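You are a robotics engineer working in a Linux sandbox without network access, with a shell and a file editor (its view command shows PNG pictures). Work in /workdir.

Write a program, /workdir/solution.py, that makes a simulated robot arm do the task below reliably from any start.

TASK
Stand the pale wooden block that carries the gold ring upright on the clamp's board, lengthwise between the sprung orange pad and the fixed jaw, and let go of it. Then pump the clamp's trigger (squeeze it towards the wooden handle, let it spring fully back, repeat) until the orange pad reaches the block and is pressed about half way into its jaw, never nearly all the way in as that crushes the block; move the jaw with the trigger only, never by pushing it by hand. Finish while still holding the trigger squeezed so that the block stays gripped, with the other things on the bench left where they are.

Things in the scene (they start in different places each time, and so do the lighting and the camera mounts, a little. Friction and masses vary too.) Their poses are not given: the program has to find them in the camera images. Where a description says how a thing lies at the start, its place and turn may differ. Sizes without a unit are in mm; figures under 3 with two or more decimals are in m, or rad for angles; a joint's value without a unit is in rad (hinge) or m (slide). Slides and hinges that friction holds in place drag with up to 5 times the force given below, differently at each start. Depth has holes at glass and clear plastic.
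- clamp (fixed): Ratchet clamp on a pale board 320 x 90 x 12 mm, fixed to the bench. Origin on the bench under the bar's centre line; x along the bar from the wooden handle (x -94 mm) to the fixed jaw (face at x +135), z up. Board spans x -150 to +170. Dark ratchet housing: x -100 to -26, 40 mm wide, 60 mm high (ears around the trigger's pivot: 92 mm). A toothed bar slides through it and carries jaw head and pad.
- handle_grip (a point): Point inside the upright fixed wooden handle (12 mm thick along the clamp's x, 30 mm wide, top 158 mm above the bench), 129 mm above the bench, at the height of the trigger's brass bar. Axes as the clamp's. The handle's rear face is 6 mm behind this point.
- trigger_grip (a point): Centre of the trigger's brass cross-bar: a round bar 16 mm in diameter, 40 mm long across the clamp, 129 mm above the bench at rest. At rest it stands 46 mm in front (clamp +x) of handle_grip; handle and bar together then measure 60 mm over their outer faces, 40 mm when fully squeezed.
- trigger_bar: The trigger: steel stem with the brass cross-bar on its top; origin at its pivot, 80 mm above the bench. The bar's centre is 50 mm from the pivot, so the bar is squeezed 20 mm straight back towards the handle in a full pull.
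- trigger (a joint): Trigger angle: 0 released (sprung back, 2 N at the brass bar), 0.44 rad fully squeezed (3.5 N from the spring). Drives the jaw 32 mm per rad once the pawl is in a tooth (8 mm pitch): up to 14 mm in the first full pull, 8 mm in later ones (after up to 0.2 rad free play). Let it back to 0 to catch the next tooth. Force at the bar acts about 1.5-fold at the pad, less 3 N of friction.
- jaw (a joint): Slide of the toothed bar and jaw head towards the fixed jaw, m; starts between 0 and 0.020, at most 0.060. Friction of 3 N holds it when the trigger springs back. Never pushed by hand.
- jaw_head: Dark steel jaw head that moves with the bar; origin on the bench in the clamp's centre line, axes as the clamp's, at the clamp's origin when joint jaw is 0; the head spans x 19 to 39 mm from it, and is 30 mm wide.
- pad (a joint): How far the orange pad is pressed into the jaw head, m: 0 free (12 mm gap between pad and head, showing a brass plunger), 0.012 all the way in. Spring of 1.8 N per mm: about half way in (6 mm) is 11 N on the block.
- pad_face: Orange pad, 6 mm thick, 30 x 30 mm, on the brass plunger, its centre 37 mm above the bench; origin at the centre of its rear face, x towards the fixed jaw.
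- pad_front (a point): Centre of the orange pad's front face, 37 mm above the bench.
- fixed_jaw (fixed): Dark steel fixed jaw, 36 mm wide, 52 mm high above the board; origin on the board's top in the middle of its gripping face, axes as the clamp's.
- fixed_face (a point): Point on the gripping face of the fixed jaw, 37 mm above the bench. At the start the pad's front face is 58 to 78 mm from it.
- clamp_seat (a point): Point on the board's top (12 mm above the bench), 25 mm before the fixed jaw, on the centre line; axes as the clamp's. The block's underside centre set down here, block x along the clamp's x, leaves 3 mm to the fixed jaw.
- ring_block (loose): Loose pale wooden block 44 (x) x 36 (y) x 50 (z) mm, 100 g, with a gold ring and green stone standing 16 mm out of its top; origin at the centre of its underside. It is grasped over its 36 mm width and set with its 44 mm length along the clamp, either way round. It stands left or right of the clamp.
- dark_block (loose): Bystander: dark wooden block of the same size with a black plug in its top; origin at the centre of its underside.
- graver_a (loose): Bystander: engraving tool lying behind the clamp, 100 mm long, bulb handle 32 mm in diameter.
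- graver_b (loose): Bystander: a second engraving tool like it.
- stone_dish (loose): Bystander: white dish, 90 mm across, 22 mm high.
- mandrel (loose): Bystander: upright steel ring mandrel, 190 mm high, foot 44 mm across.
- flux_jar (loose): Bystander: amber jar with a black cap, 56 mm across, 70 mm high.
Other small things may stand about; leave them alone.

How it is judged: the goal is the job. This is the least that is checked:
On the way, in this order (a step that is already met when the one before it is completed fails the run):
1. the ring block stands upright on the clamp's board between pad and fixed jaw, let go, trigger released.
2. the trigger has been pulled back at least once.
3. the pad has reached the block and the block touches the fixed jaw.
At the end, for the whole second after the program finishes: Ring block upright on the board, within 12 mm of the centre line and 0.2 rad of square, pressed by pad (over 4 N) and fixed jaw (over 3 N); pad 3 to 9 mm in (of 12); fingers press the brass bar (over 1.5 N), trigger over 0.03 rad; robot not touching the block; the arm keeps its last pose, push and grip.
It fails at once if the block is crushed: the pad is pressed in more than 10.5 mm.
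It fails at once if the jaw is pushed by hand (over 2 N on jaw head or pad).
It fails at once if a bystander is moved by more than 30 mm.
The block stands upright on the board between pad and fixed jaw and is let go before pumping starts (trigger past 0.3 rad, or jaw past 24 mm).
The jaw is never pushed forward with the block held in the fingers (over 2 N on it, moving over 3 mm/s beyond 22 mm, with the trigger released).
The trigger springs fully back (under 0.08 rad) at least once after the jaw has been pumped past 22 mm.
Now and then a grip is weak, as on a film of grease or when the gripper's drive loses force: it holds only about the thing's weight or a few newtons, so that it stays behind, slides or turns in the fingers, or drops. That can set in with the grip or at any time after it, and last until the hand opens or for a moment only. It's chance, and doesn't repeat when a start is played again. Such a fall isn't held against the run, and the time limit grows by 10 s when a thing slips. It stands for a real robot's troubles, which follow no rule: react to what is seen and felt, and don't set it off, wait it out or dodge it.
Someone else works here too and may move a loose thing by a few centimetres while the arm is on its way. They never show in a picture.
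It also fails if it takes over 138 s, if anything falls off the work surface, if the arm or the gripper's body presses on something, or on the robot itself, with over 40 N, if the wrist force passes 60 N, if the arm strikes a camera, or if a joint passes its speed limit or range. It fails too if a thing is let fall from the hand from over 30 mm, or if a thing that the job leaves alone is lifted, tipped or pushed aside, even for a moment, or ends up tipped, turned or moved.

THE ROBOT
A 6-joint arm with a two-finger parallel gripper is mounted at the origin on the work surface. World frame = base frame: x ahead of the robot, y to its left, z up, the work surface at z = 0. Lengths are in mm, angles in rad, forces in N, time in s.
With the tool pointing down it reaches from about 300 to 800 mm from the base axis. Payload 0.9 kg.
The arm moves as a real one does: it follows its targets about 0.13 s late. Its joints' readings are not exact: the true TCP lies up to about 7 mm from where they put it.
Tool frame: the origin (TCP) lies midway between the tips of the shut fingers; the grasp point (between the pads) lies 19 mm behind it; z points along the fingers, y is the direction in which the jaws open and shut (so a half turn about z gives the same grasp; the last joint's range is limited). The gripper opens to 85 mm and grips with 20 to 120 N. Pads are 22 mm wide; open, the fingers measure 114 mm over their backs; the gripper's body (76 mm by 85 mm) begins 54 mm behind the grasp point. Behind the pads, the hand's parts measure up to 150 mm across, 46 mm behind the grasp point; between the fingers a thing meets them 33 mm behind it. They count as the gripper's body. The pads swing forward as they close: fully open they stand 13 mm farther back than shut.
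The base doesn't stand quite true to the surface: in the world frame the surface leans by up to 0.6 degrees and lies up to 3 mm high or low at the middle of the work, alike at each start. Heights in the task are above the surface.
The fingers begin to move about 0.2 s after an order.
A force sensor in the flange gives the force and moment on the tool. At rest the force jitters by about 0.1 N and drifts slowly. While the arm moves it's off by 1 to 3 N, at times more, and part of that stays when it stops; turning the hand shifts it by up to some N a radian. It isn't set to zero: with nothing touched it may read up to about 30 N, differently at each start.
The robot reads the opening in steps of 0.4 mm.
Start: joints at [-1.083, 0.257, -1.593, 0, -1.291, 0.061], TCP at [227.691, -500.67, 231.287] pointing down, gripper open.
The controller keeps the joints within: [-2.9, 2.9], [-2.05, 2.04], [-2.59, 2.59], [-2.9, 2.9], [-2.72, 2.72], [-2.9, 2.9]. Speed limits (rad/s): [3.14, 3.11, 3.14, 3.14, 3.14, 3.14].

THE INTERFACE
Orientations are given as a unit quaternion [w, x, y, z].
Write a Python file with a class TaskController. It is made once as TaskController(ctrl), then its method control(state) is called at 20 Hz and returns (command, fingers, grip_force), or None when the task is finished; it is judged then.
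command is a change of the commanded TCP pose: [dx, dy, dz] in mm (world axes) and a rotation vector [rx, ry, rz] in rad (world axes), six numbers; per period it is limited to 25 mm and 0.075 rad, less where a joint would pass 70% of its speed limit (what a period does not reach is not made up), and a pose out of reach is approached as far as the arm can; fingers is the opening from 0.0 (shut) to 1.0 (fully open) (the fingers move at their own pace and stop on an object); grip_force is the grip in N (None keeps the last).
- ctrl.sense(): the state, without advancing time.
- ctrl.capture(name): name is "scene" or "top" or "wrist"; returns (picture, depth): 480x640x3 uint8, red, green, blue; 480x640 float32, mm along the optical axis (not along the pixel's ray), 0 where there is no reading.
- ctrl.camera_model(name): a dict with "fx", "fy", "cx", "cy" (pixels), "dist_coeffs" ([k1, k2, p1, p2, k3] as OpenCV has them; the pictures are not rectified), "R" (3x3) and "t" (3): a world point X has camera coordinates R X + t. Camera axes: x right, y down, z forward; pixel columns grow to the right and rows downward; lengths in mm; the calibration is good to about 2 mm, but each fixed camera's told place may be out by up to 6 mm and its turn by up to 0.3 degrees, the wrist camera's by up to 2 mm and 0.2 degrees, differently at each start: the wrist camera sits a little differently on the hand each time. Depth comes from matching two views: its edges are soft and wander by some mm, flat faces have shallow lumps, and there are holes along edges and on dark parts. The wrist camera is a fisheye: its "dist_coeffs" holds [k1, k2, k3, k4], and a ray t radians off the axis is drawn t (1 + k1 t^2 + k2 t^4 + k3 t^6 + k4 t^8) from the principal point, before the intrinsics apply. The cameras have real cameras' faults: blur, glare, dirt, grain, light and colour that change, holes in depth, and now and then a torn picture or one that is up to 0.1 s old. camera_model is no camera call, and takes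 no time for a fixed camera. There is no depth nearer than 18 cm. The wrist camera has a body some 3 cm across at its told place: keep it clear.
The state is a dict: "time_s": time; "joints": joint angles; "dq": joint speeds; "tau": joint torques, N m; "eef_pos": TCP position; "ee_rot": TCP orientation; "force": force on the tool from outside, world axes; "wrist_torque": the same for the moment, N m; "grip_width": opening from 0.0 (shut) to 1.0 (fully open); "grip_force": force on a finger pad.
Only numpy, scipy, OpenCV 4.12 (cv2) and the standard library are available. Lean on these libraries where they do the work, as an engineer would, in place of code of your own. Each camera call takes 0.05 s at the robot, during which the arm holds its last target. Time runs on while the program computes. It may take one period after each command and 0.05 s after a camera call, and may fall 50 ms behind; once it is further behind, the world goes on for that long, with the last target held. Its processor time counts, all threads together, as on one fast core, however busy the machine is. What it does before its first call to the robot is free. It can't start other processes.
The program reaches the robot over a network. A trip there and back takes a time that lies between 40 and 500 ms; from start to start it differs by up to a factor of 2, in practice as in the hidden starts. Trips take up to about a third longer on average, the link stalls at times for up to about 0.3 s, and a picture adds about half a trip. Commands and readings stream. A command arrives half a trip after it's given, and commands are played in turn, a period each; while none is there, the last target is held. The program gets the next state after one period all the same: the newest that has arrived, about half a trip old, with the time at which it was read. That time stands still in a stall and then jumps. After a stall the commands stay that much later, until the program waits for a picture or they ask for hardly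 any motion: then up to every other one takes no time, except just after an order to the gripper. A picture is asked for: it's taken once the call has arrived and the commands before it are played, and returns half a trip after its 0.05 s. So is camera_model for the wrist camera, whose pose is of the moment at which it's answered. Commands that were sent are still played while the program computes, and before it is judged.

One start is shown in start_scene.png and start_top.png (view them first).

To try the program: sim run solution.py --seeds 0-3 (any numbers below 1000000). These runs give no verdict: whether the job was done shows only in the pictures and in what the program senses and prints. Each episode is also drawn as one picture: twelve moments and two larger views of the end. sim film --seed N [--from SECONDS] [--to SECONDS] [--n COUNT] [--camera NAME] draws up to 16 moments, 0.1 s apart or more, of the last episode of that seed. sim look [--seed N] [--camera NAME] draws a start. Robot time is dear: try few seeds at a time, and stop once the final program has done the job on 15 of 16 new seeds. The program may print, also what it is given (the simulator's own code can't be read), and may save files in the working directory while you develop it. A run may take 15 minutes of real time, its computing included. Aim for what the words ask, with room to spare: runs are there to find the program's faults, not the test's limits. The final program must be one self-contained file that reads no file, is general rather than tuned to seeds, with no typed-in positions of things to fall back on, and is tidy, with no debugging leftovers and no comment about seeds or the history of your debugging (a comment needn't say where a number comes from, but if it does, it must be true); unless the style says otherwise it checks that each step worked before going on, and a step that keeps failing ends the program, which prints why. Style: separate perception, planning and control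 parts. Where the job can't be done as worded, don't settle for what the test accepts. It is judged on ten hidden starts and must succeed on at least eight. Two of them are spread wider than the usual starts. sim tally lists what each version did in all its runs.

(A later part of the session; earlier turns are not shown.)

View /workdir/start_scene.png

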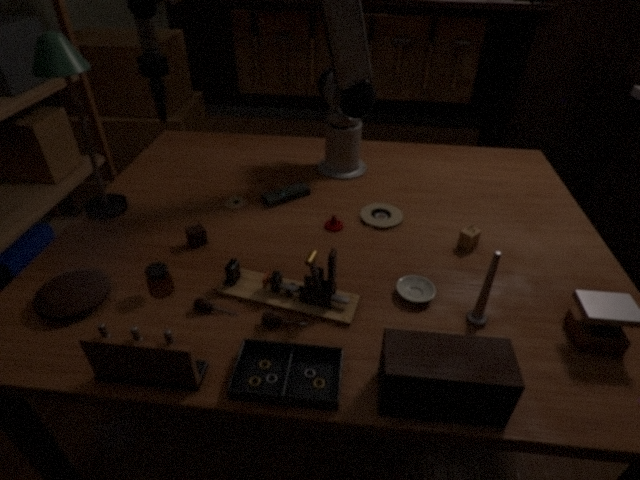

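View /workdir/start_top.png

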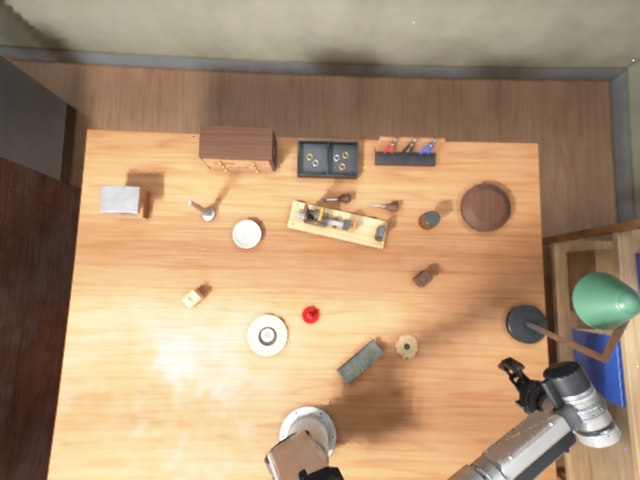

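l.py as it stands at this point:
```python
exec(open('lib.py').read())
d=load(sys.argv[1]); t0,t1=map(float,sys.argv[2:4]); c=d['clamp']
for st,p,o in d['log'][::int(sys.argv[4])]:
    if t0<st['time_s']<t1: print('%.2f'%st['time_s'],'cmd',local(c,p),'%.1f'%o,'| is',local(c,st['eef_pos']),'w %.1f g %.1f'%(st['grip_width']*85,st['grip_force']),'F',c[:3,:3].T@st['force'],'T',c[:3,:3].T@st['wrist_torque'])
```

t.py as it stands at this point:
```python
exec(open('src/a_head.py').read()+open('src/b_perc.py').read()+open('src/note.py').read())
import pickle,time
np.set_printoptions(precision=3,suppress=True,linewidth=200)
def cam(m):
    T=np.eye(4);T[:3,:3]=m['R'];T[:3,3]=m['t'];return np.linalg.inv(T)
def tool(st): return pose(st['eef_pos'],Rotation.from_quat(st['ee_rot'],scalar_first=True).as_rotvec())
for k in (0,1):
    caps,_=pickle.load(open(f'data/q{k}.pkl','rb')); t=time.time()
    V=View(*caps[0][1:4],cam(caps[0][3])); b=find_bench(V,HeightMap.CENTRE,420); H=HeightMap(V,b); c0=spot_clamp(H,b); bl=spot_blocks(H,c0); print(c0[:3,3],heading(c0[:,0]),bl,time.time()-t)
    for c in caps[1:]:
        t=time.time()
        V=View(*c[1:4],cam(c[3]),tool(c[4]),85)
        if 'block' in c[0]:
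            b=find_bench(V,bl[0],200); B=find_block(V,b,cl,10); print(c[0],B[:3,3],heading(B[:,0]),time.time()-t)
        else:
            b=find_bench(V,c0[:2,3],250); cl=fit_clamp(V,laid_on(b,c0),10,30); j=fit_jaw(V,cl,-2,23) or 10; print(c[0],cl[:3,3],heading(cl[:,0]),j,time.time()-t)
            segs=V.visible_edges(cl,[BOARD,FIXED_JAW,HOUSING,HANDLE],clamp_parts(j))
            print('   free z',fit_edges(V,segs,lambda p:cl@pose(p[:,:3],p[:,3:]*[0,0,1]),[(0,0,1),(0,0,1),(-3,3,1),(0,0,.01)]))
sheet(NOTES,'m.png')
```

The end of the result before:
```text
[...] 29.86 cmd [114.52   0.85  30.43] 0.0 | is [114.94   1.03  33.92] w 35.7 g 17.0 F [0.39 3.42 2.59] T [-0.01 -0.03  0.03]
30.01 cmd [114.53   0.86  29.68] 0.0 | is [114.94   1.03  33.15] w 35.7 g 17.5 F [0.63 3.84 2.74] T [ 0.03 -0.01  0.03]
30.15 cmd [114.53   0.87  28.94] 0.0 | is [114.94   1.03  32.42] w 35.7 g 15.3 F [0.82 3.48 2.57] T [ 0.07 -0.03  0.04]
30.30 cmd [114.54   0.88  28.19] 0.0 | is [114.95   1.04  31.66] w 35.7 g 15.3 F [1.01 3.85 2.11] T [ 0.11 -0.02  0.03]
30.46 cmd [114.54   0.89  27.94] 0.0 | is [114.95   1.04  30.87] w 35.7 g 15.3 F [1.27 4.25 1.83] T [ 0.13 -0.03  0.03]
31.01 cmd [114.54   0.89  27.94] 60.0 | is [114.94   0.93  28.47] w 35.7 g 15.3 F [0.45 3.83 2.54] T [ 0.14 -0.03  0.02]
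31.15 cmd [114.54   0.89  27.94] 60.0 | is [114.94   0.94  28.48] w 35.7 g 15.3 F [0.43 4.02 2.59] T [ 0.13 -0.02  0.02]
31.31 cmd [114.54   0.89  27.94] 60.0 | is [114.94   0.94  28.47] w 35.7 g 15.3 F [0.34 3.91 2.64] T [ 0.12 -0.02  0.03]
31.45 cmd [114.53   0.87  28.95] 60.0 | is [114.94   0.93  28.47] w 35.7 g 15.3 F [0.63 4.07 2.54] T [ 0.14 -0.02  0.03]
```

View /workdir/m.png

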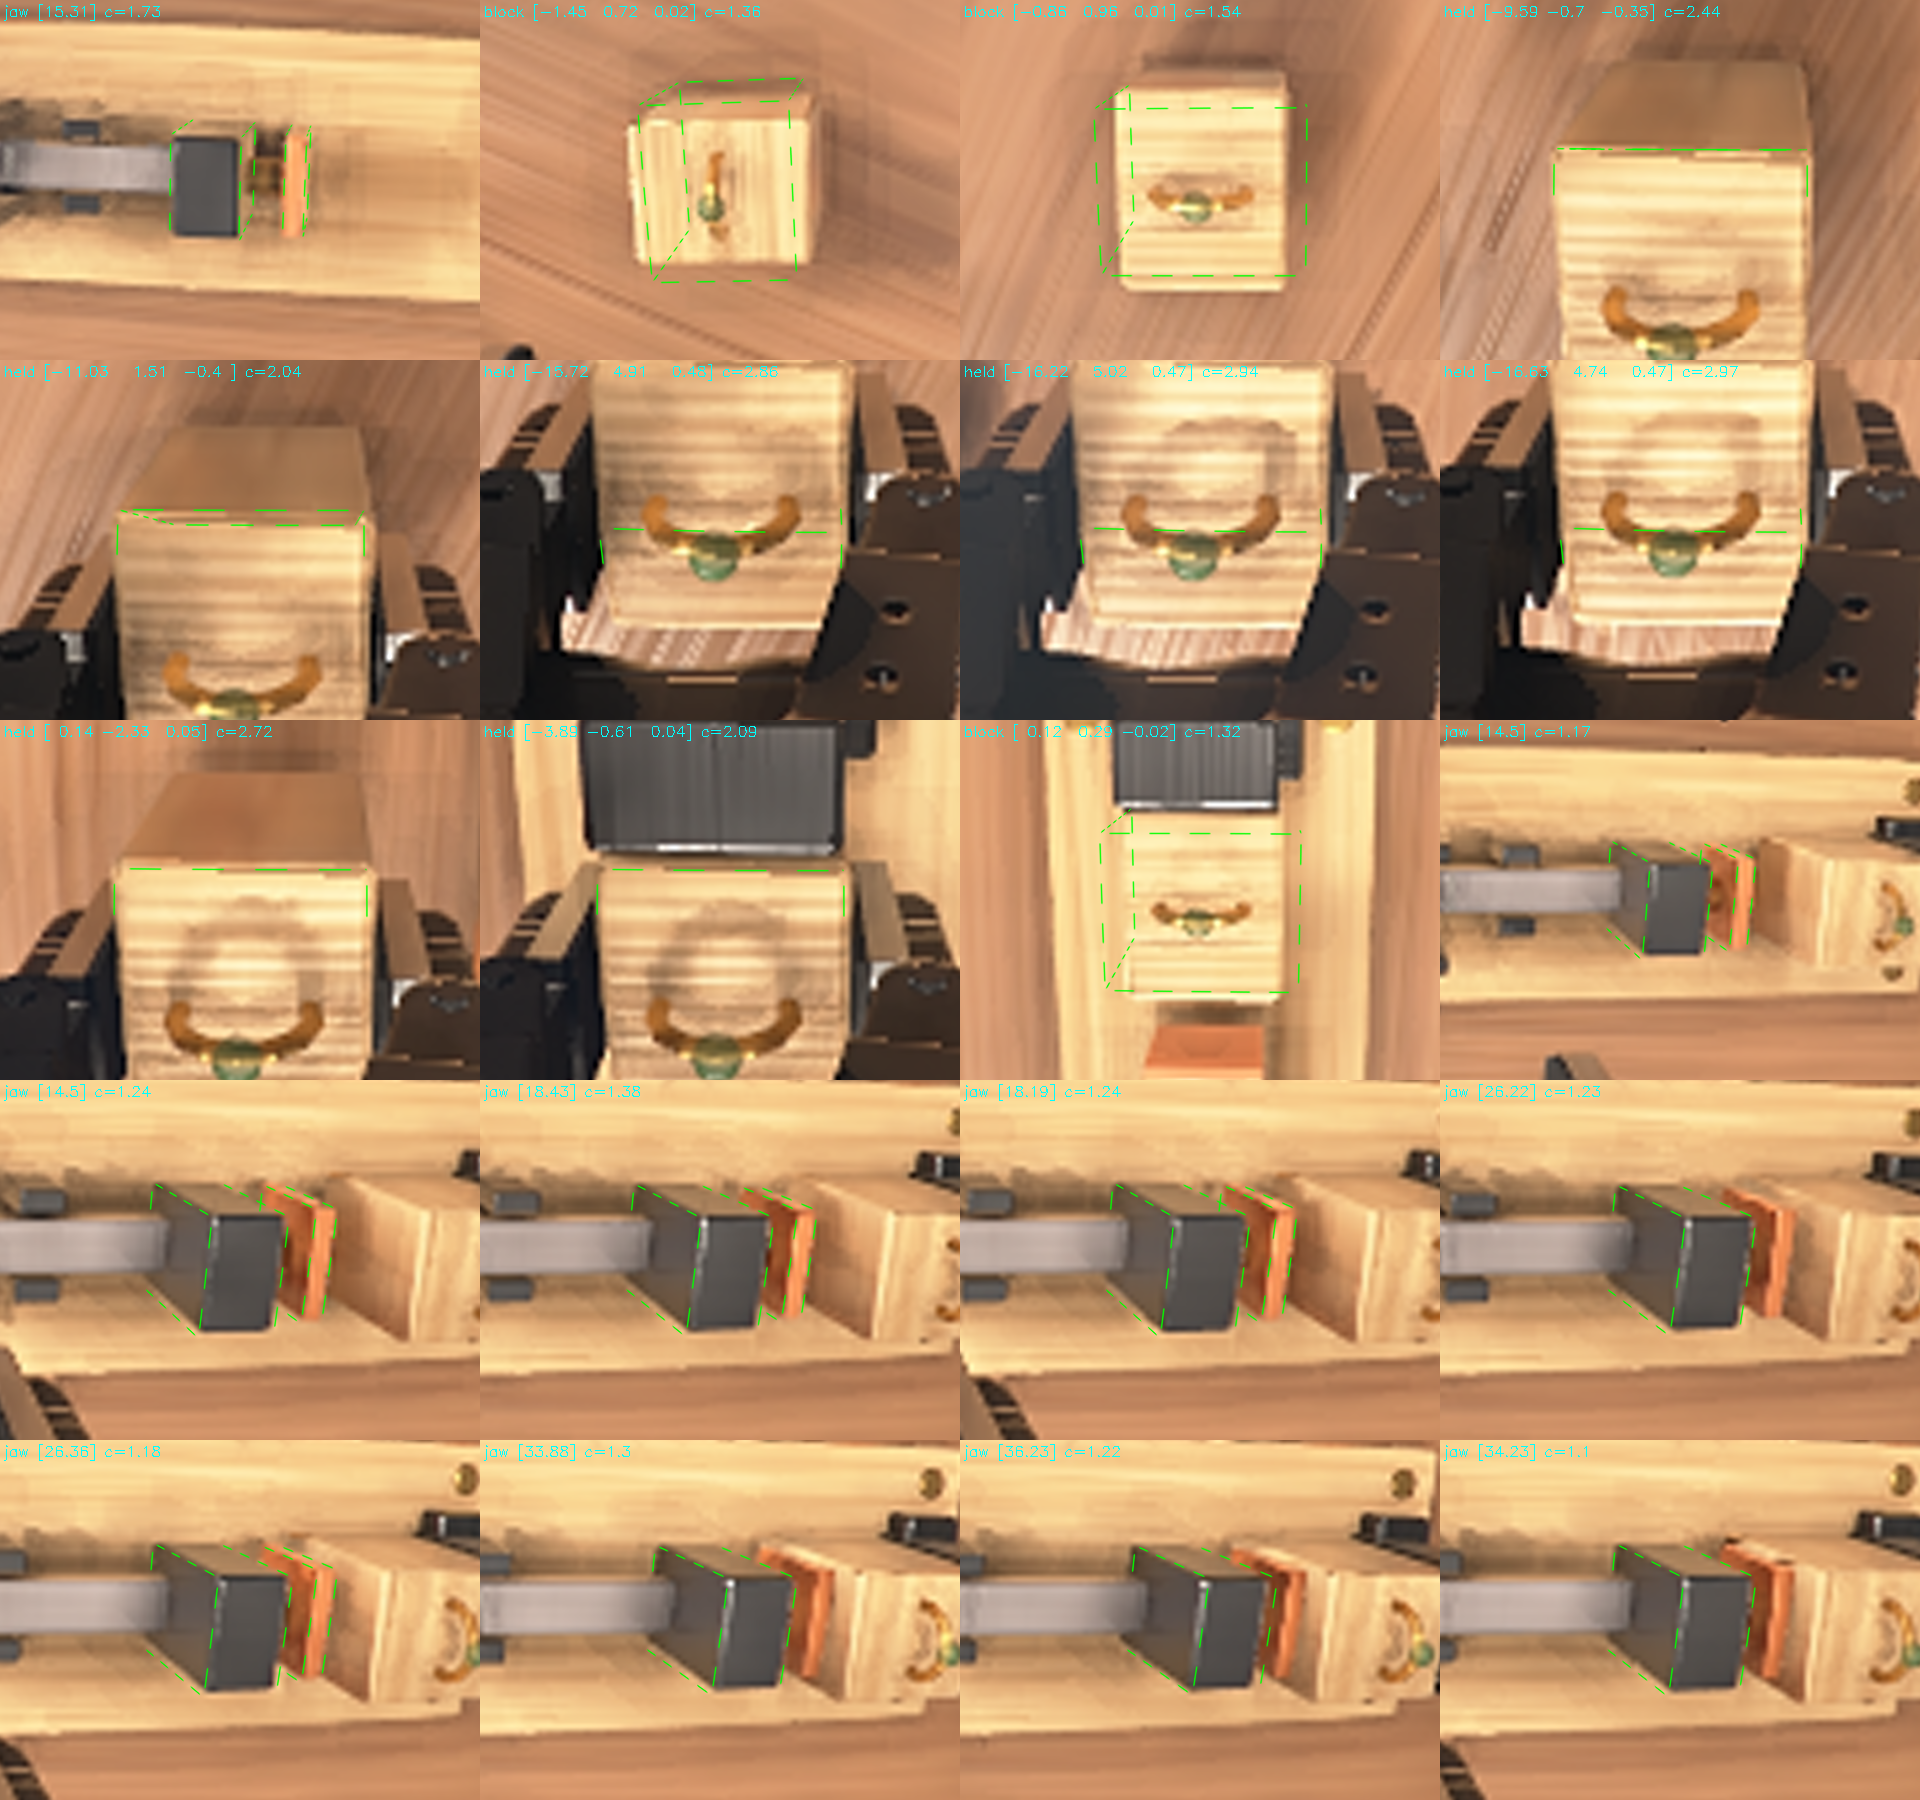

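```bash
cd /workdir; python3 l.py data/r215228_299.pkl 14 33 6 | cut -c1-140
cat > t.py <<'E'
exec(open('lib.py').read())
d=load('data/r215228_299.pkl'); Z=[]
for t,v,f,g,x,c in d['notes']:
    if t=='clamp': cl=f
    if t=='jaw':
        Q=local(cl,v.cloud()[0]); e=local(cl,v.eye)
        s=Q[(abs(Q[:,1])<11)&(Q[:,2]>38)&(Q[:,2]<55)&(Q[:,0]>15)&(Q[:,0]<x+30)]
        b=Q[(abs(Q[:,1])>25)&(abs(Q[:,1])<40)&(Q[:,0]>0)&(Q[:,0]<100)&(abs(Q[:,2]-12)<4)]
        print(x,len(s),np.percentile(s[:,0]-19,[25,50,75]) if len(s) else 0,np.median(b[:,2]),e)
        P=local(cl,v.cloud()[0]); z=np.zeros((480,640)); z[v.depth>0]=P[:,2]
        z=cv2.applyColorMap(np.clip((z+15)*2.5,0,255).astype(np.uint8),cv2.COLORMAP_TURBO); z[v.depth==0]=0
        Z.append(np.hstack([v.picture[170:350,220:540,::-1],z[170:350,220:540]]))
H=[n[1].picture[190:370,160:480,::-1] for n in d['notes'] if n[0]=='held']
cv2.imwrite('m.png',cv2.resize(np.vstack([Z[2],Z[-2],np.hstack(H[1:3]),np.hstack(H[5:7])]),None,fx=2.5,fy=2.5))
E
python3 t.py; sim film --seed 3 --from 27.5 --to 32 --n 8 --camera wrist
```

View /workdir/m.png

```text
14.13 cmd [-282.14   53.27   21.23] 85.0 | is [-282.31   52.99   60.37] w 84.9 g 0.0 F [-0.34  1.64  0.57] T [ 0.02 -0.01  0.02]
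14.44 cmd [-282.14   53.27   21.23] 85.0 | is [-281.81   52.98   32.4 ] w 84.9 g 0.0 F [-0.29  2.57 -0.39] T [ 0.03 -0.01  0.02]
15.39 cmd [-282.14   53.27   21.23] 0.0 | is [-281.87   53.48   21.92] w 84.9 g 0.0 F [0.   2.36 0.22] T [ 0.03 -0.01  0.03]
15.69 cmd [-282.14   53.27   21.23] 0.0 | is [-281.88   53.48   21.92] w 84.9 g 0.0 F [-0.03  2.34  0.18] T [ 0.03 -0.01  0.03]
16.80 cmd [-282.14   53.25   22.15] 0.0 | is [-281.86   53.61   21.97] w 35.3 g 41.7 F [-1.64  1.71 12.28] T [-0.28  0.22 -0.  ]
18.13 cmd [-282.34   52.87   44.32] 0.0 | is [-281.77   53.49   21.7 ] w 35.7 g 15.3 F [-0.15  3.34  1.91] T [0.08 0.02 0.03]
18.43 cmd [-282.35   52.85   45.23] 0.0 | is [-281.37   52.71   21.88] w 35.7 g 15.1 F [ 0.22  2.9  -1.04] T [ 0.03 -0.02  0.01]
19.38 cmd [-273.69   56.09   45.27] 0.0 | is [-281.92   52.94   45.62] w 35.7 g 15.1 F [ 0.33  2.84 -0.7 ] T [ 0.02 -0.02  0.02]
19.68 cmd [-232.56   71.51   45.47] 0.0 | is [-281.93   52.97   45.65] w 35.7 g 15.1 F [ 0.27  2.91 -0.52] T [ 0.03 -0.01  0.02]
19.98 cmd [-173.54   93.63   45.75] 0.0 | is [-271.97   57.68   46.66] w 35.7 g 15.1 F [-0.6   2.13  0.39] T [0.02 0.02 0.03]
20.28 cmd [-120.69  113.43   46.01] 0.0 | is [-227.84   73.98   47.37] w 35.7 g 15.1 F [-0.27  2.43 -1.63] T [0.02 0.   0.02]
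20.59 cmd [-95.58 122.84  46.13] 0.0 | is [-166.75   96.19   49.04] w 35.7 g 15.1 F [-0.23  3.32 -0.59] T [ 0.05 -0.02  0.02]
20.89 cmd [-95.03 123.05  46.13] 0.0 | is [-116.12  115.03   48.18] w 35.7 g 15.1 F [0.63 3.55 0.54] T [ 0.03 -0.04  0.03]
21.83 cmd [-85.66 122.73  46.16] 0.0 | is [-94.98 123.14  46.7 ] w 35.7 g 15.1 F [0.5  2.95 0.13] T [ 0.03 -0.01  0.03]
22.14 cmd [-50.81 121.53  46.24] 0.0 | is [-94.6  123.19  46.7 ] w 35.7 g 15.1 F [ 0.39  3.01 -0.54] T [ 0.03 -0.01  0.03]
22.44 cmd [-31.06 120.85  46.28] 0.0 | is [-82.36 123.71  46.35] w 35.7 g 15.3 F [ 0.02  3.5  -0.03] T [0.06 0.03 0.03]
22.74 cmd [-31.06 120.85  46.28] 0.0 | is [-46.85 121.44  46.14] w 35.7 g 15.3 F [-0.17  4.82 -0.38] T [ 0.05 -0.03  0.03]
23.69 cmd [-17.19 117.76  46.26] 0.0 | is [-30.77 120.95  46.83] w 35.7 g 15.3 F [ 0.47  3.9  -0.69] T [ 0.04 -0.01  0.03]
23.99 cmd [ 27.29 107.86  46.2 ] 0.0 | is [-30.76 120.93  46.82] w 35.7 g 15.3 F [ 0.36  3.91 -0.48] T [ 0.05 -0.01  0.03]
24.29 cmd [76.91 96.81 46.13] 0.0 | is [-13.38 116.96  46.74] w 35.7 g 15.3 F [-0.4   3.   -0.24] T [0.03 0.03 0.02]
24.59 cmd [102.6   91.1   46.09] 0.0 | is [ 33.43 106.81  46.87] w 35.7 g 15.3 F [-0.04  3.97  0.46] T [ 0.04 -0.    0.04]
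24.89 cmd [103.17  90.97  46.09] 0.0 | is [81.32 96.11 46.73] w 35.7 g 15.3 F [ 0.46  2.93 -0.61] T [ 0.03 -0.04  0.02]
25.91 cmd [103.69  86.79  46.02] 0.0 | is [103.2   91.15  46.65] w 35.7 g 15.3 F [ 0.29  3.59 -0.65] T [ 0.03 -0.01  0.04]
26.20 cmd [106.15  66.95  45.7 ] 0.0 | is [103.46  91.08  46.64] w 35.7 g 15.3 F [-0.08  3.52 -0.66] T [ 0.04 -0.01  0.02]
26.51 cmd [109.69  38.47  45.23] 0.0 | is [104.19  84.73  46.33] w 35.7 g 15.3 F [ 0.36  3.49 -1.17] T [0.04 0.01 0.03]
26.80 cmd [112.86  12.98  44.82] 0.0 | is [106.71  64.82  46.25] w 35.7 g 15.3 F [ 0.94  4.43 -0.6 ] T [ 0.05 -0.01  0.02]
27.10 cmd [114.36   0.86  44.62] 0.0 | is [110.28  36.46  45.93] w 35.7 g 15.3 F [ 0.58  4.3  -1.42] T [ 0.03 -0.01  0.03]
27.40 cmd [114.45   0.71  37.93] 0.0 | is [113.19  12.01  45.55] w 35.7 g 15.3 F [-0.69  4.13 -0.97] T [0.06 0.18 0.04]
27.70 cmd [114.45   0.71  37.93] 0.0 | is [114.62   1.33  45.17] w 35.7 g 15.3 F [ 0.49  3.86 -0.34] T [0.06 0.19 0.06]
28.66 cmd [114.47   0.74  36.43] 0.0 | is [114.87   0.85  38.53] w 35.7 g 15.3 F [ 0.69  3.73 -0.59] T [ 0.03 -0.01  0.03]
28.96 cmd [114.48   0.77  34.93] 0.0 | is [114.87   0.88  38.33] w 35.7 g 15.3 F [ 0.8   3.74 -0.5 ] T [0.03 0.01 0.04]
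29.25 cmd [114.49   0.79  33.43] 0.0 | is [114.86   0.75  36.77] w 35.7 g 15.3 F [ 0.15  3.09 -0.46] T [ 0.03 -0.01  0.02]
29.56 cmd [114.51   0.82  31.93] 0.0 | is [114.91   1.    35.57] w 35.7 g 16.1 F [0.6  3.09 2.12] T [-0.14 -0.02  0.03]
29.86 cmd [114.52   0.85  30.43] 0.0 | is [114.94   1.03  33.92] w 35.7 g 17.0 F [0.39 3.42 2.59] T [-0.01 -0.03  0.03]
30.15 cmd [114.53   0.87  28.94] 0.0 | is [114.94   1.03  32.42] w 35.7 g 15.3 F [0.82 3.48 2.57] T [ 0.07 -0.03  0.04]
30.46 cmd [114.54   0.89  27.94] 0.0 | is [114.95   1.04  30.87] w 35.7 g 15.3 F [1.27 4.25 1.83] T [ 0.13 -0.03  0.03]
31.15 cmd [114.54   0.89  27.94] 60.0 | is [114.94   0.94  28.48] w 35.7 g 15.3 F [0.43 4.02 2.59] T [ 0.13 -0.02  0.02]
31.45 cmd [114.53   0.87  28.95] 60.0 | is [114.94   0.93  28.47] w 35.7 g 15.3 F [0.63 4.07 2.54] T [ 0.14 -0.02  0.03]
32.15 cmd [114.18   0.18  68.43] 60.0 | is [114.87   0.59  28.26] w 59.9 g 0.0 F [0.94 3.08 0.94] T [ 0.04 -0.03  0.03]
32.45 cmd [113.83  -0.51 107.9 ] 60.0 | is [114.66  -0.43  28.79] w 59.9 g 0.0 F [ 1.29  3.54 -0.28] T [ 0.06 -0.02  0.03]
32.75 cmd [ 98.55  -0.62 115.7 ] 77.3 | is [114.37  -0.7   71.34] w 59.9 g 0.0 F [0.1  3.65 0.56] T [ 0.05 -0.    0.04]
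15.312 1 [8.56 8.56 8.56] 12.007406773435255 [ 82.8   49.57 316.44]
14.5 45 [14.38 15.23 15.88] 11.991306178201969 [-61.37  63.73 320.88]
14.5 77 [13.69 14.27 15.05] 12.89334624508388 [-58.46  63.15 258.94]
18.434 90 [18.18 18.72 19.07] 12.866985776130116 [-71.79  63.2  259.78]
18.188 88 [17.68 17.96 18.28] 12.905893602577658 [-58.62  63.12 259.02]
26.225 90 [25.72 26.03 26.35] 12.837346338831143 [-71.92  62.98 260.78]
26.356 93 [25.31 26.11 26.66] 12.91228709771502 [-58.61  63.14 259.01]
33.875 100 [32.77 33.3  33.92] 12.844507440308185 [-71.56  62.88 260.61]
36.234 106 [34.09 34.89 35.32] 12.838793415951105 [-71.92  62.91 260.77]
34.234 90 [33.65 33.94 34.29] 12.91355137127448 [-58.62  63.1  259.02]
picture: /workdir/pics/part_0_3.png
```

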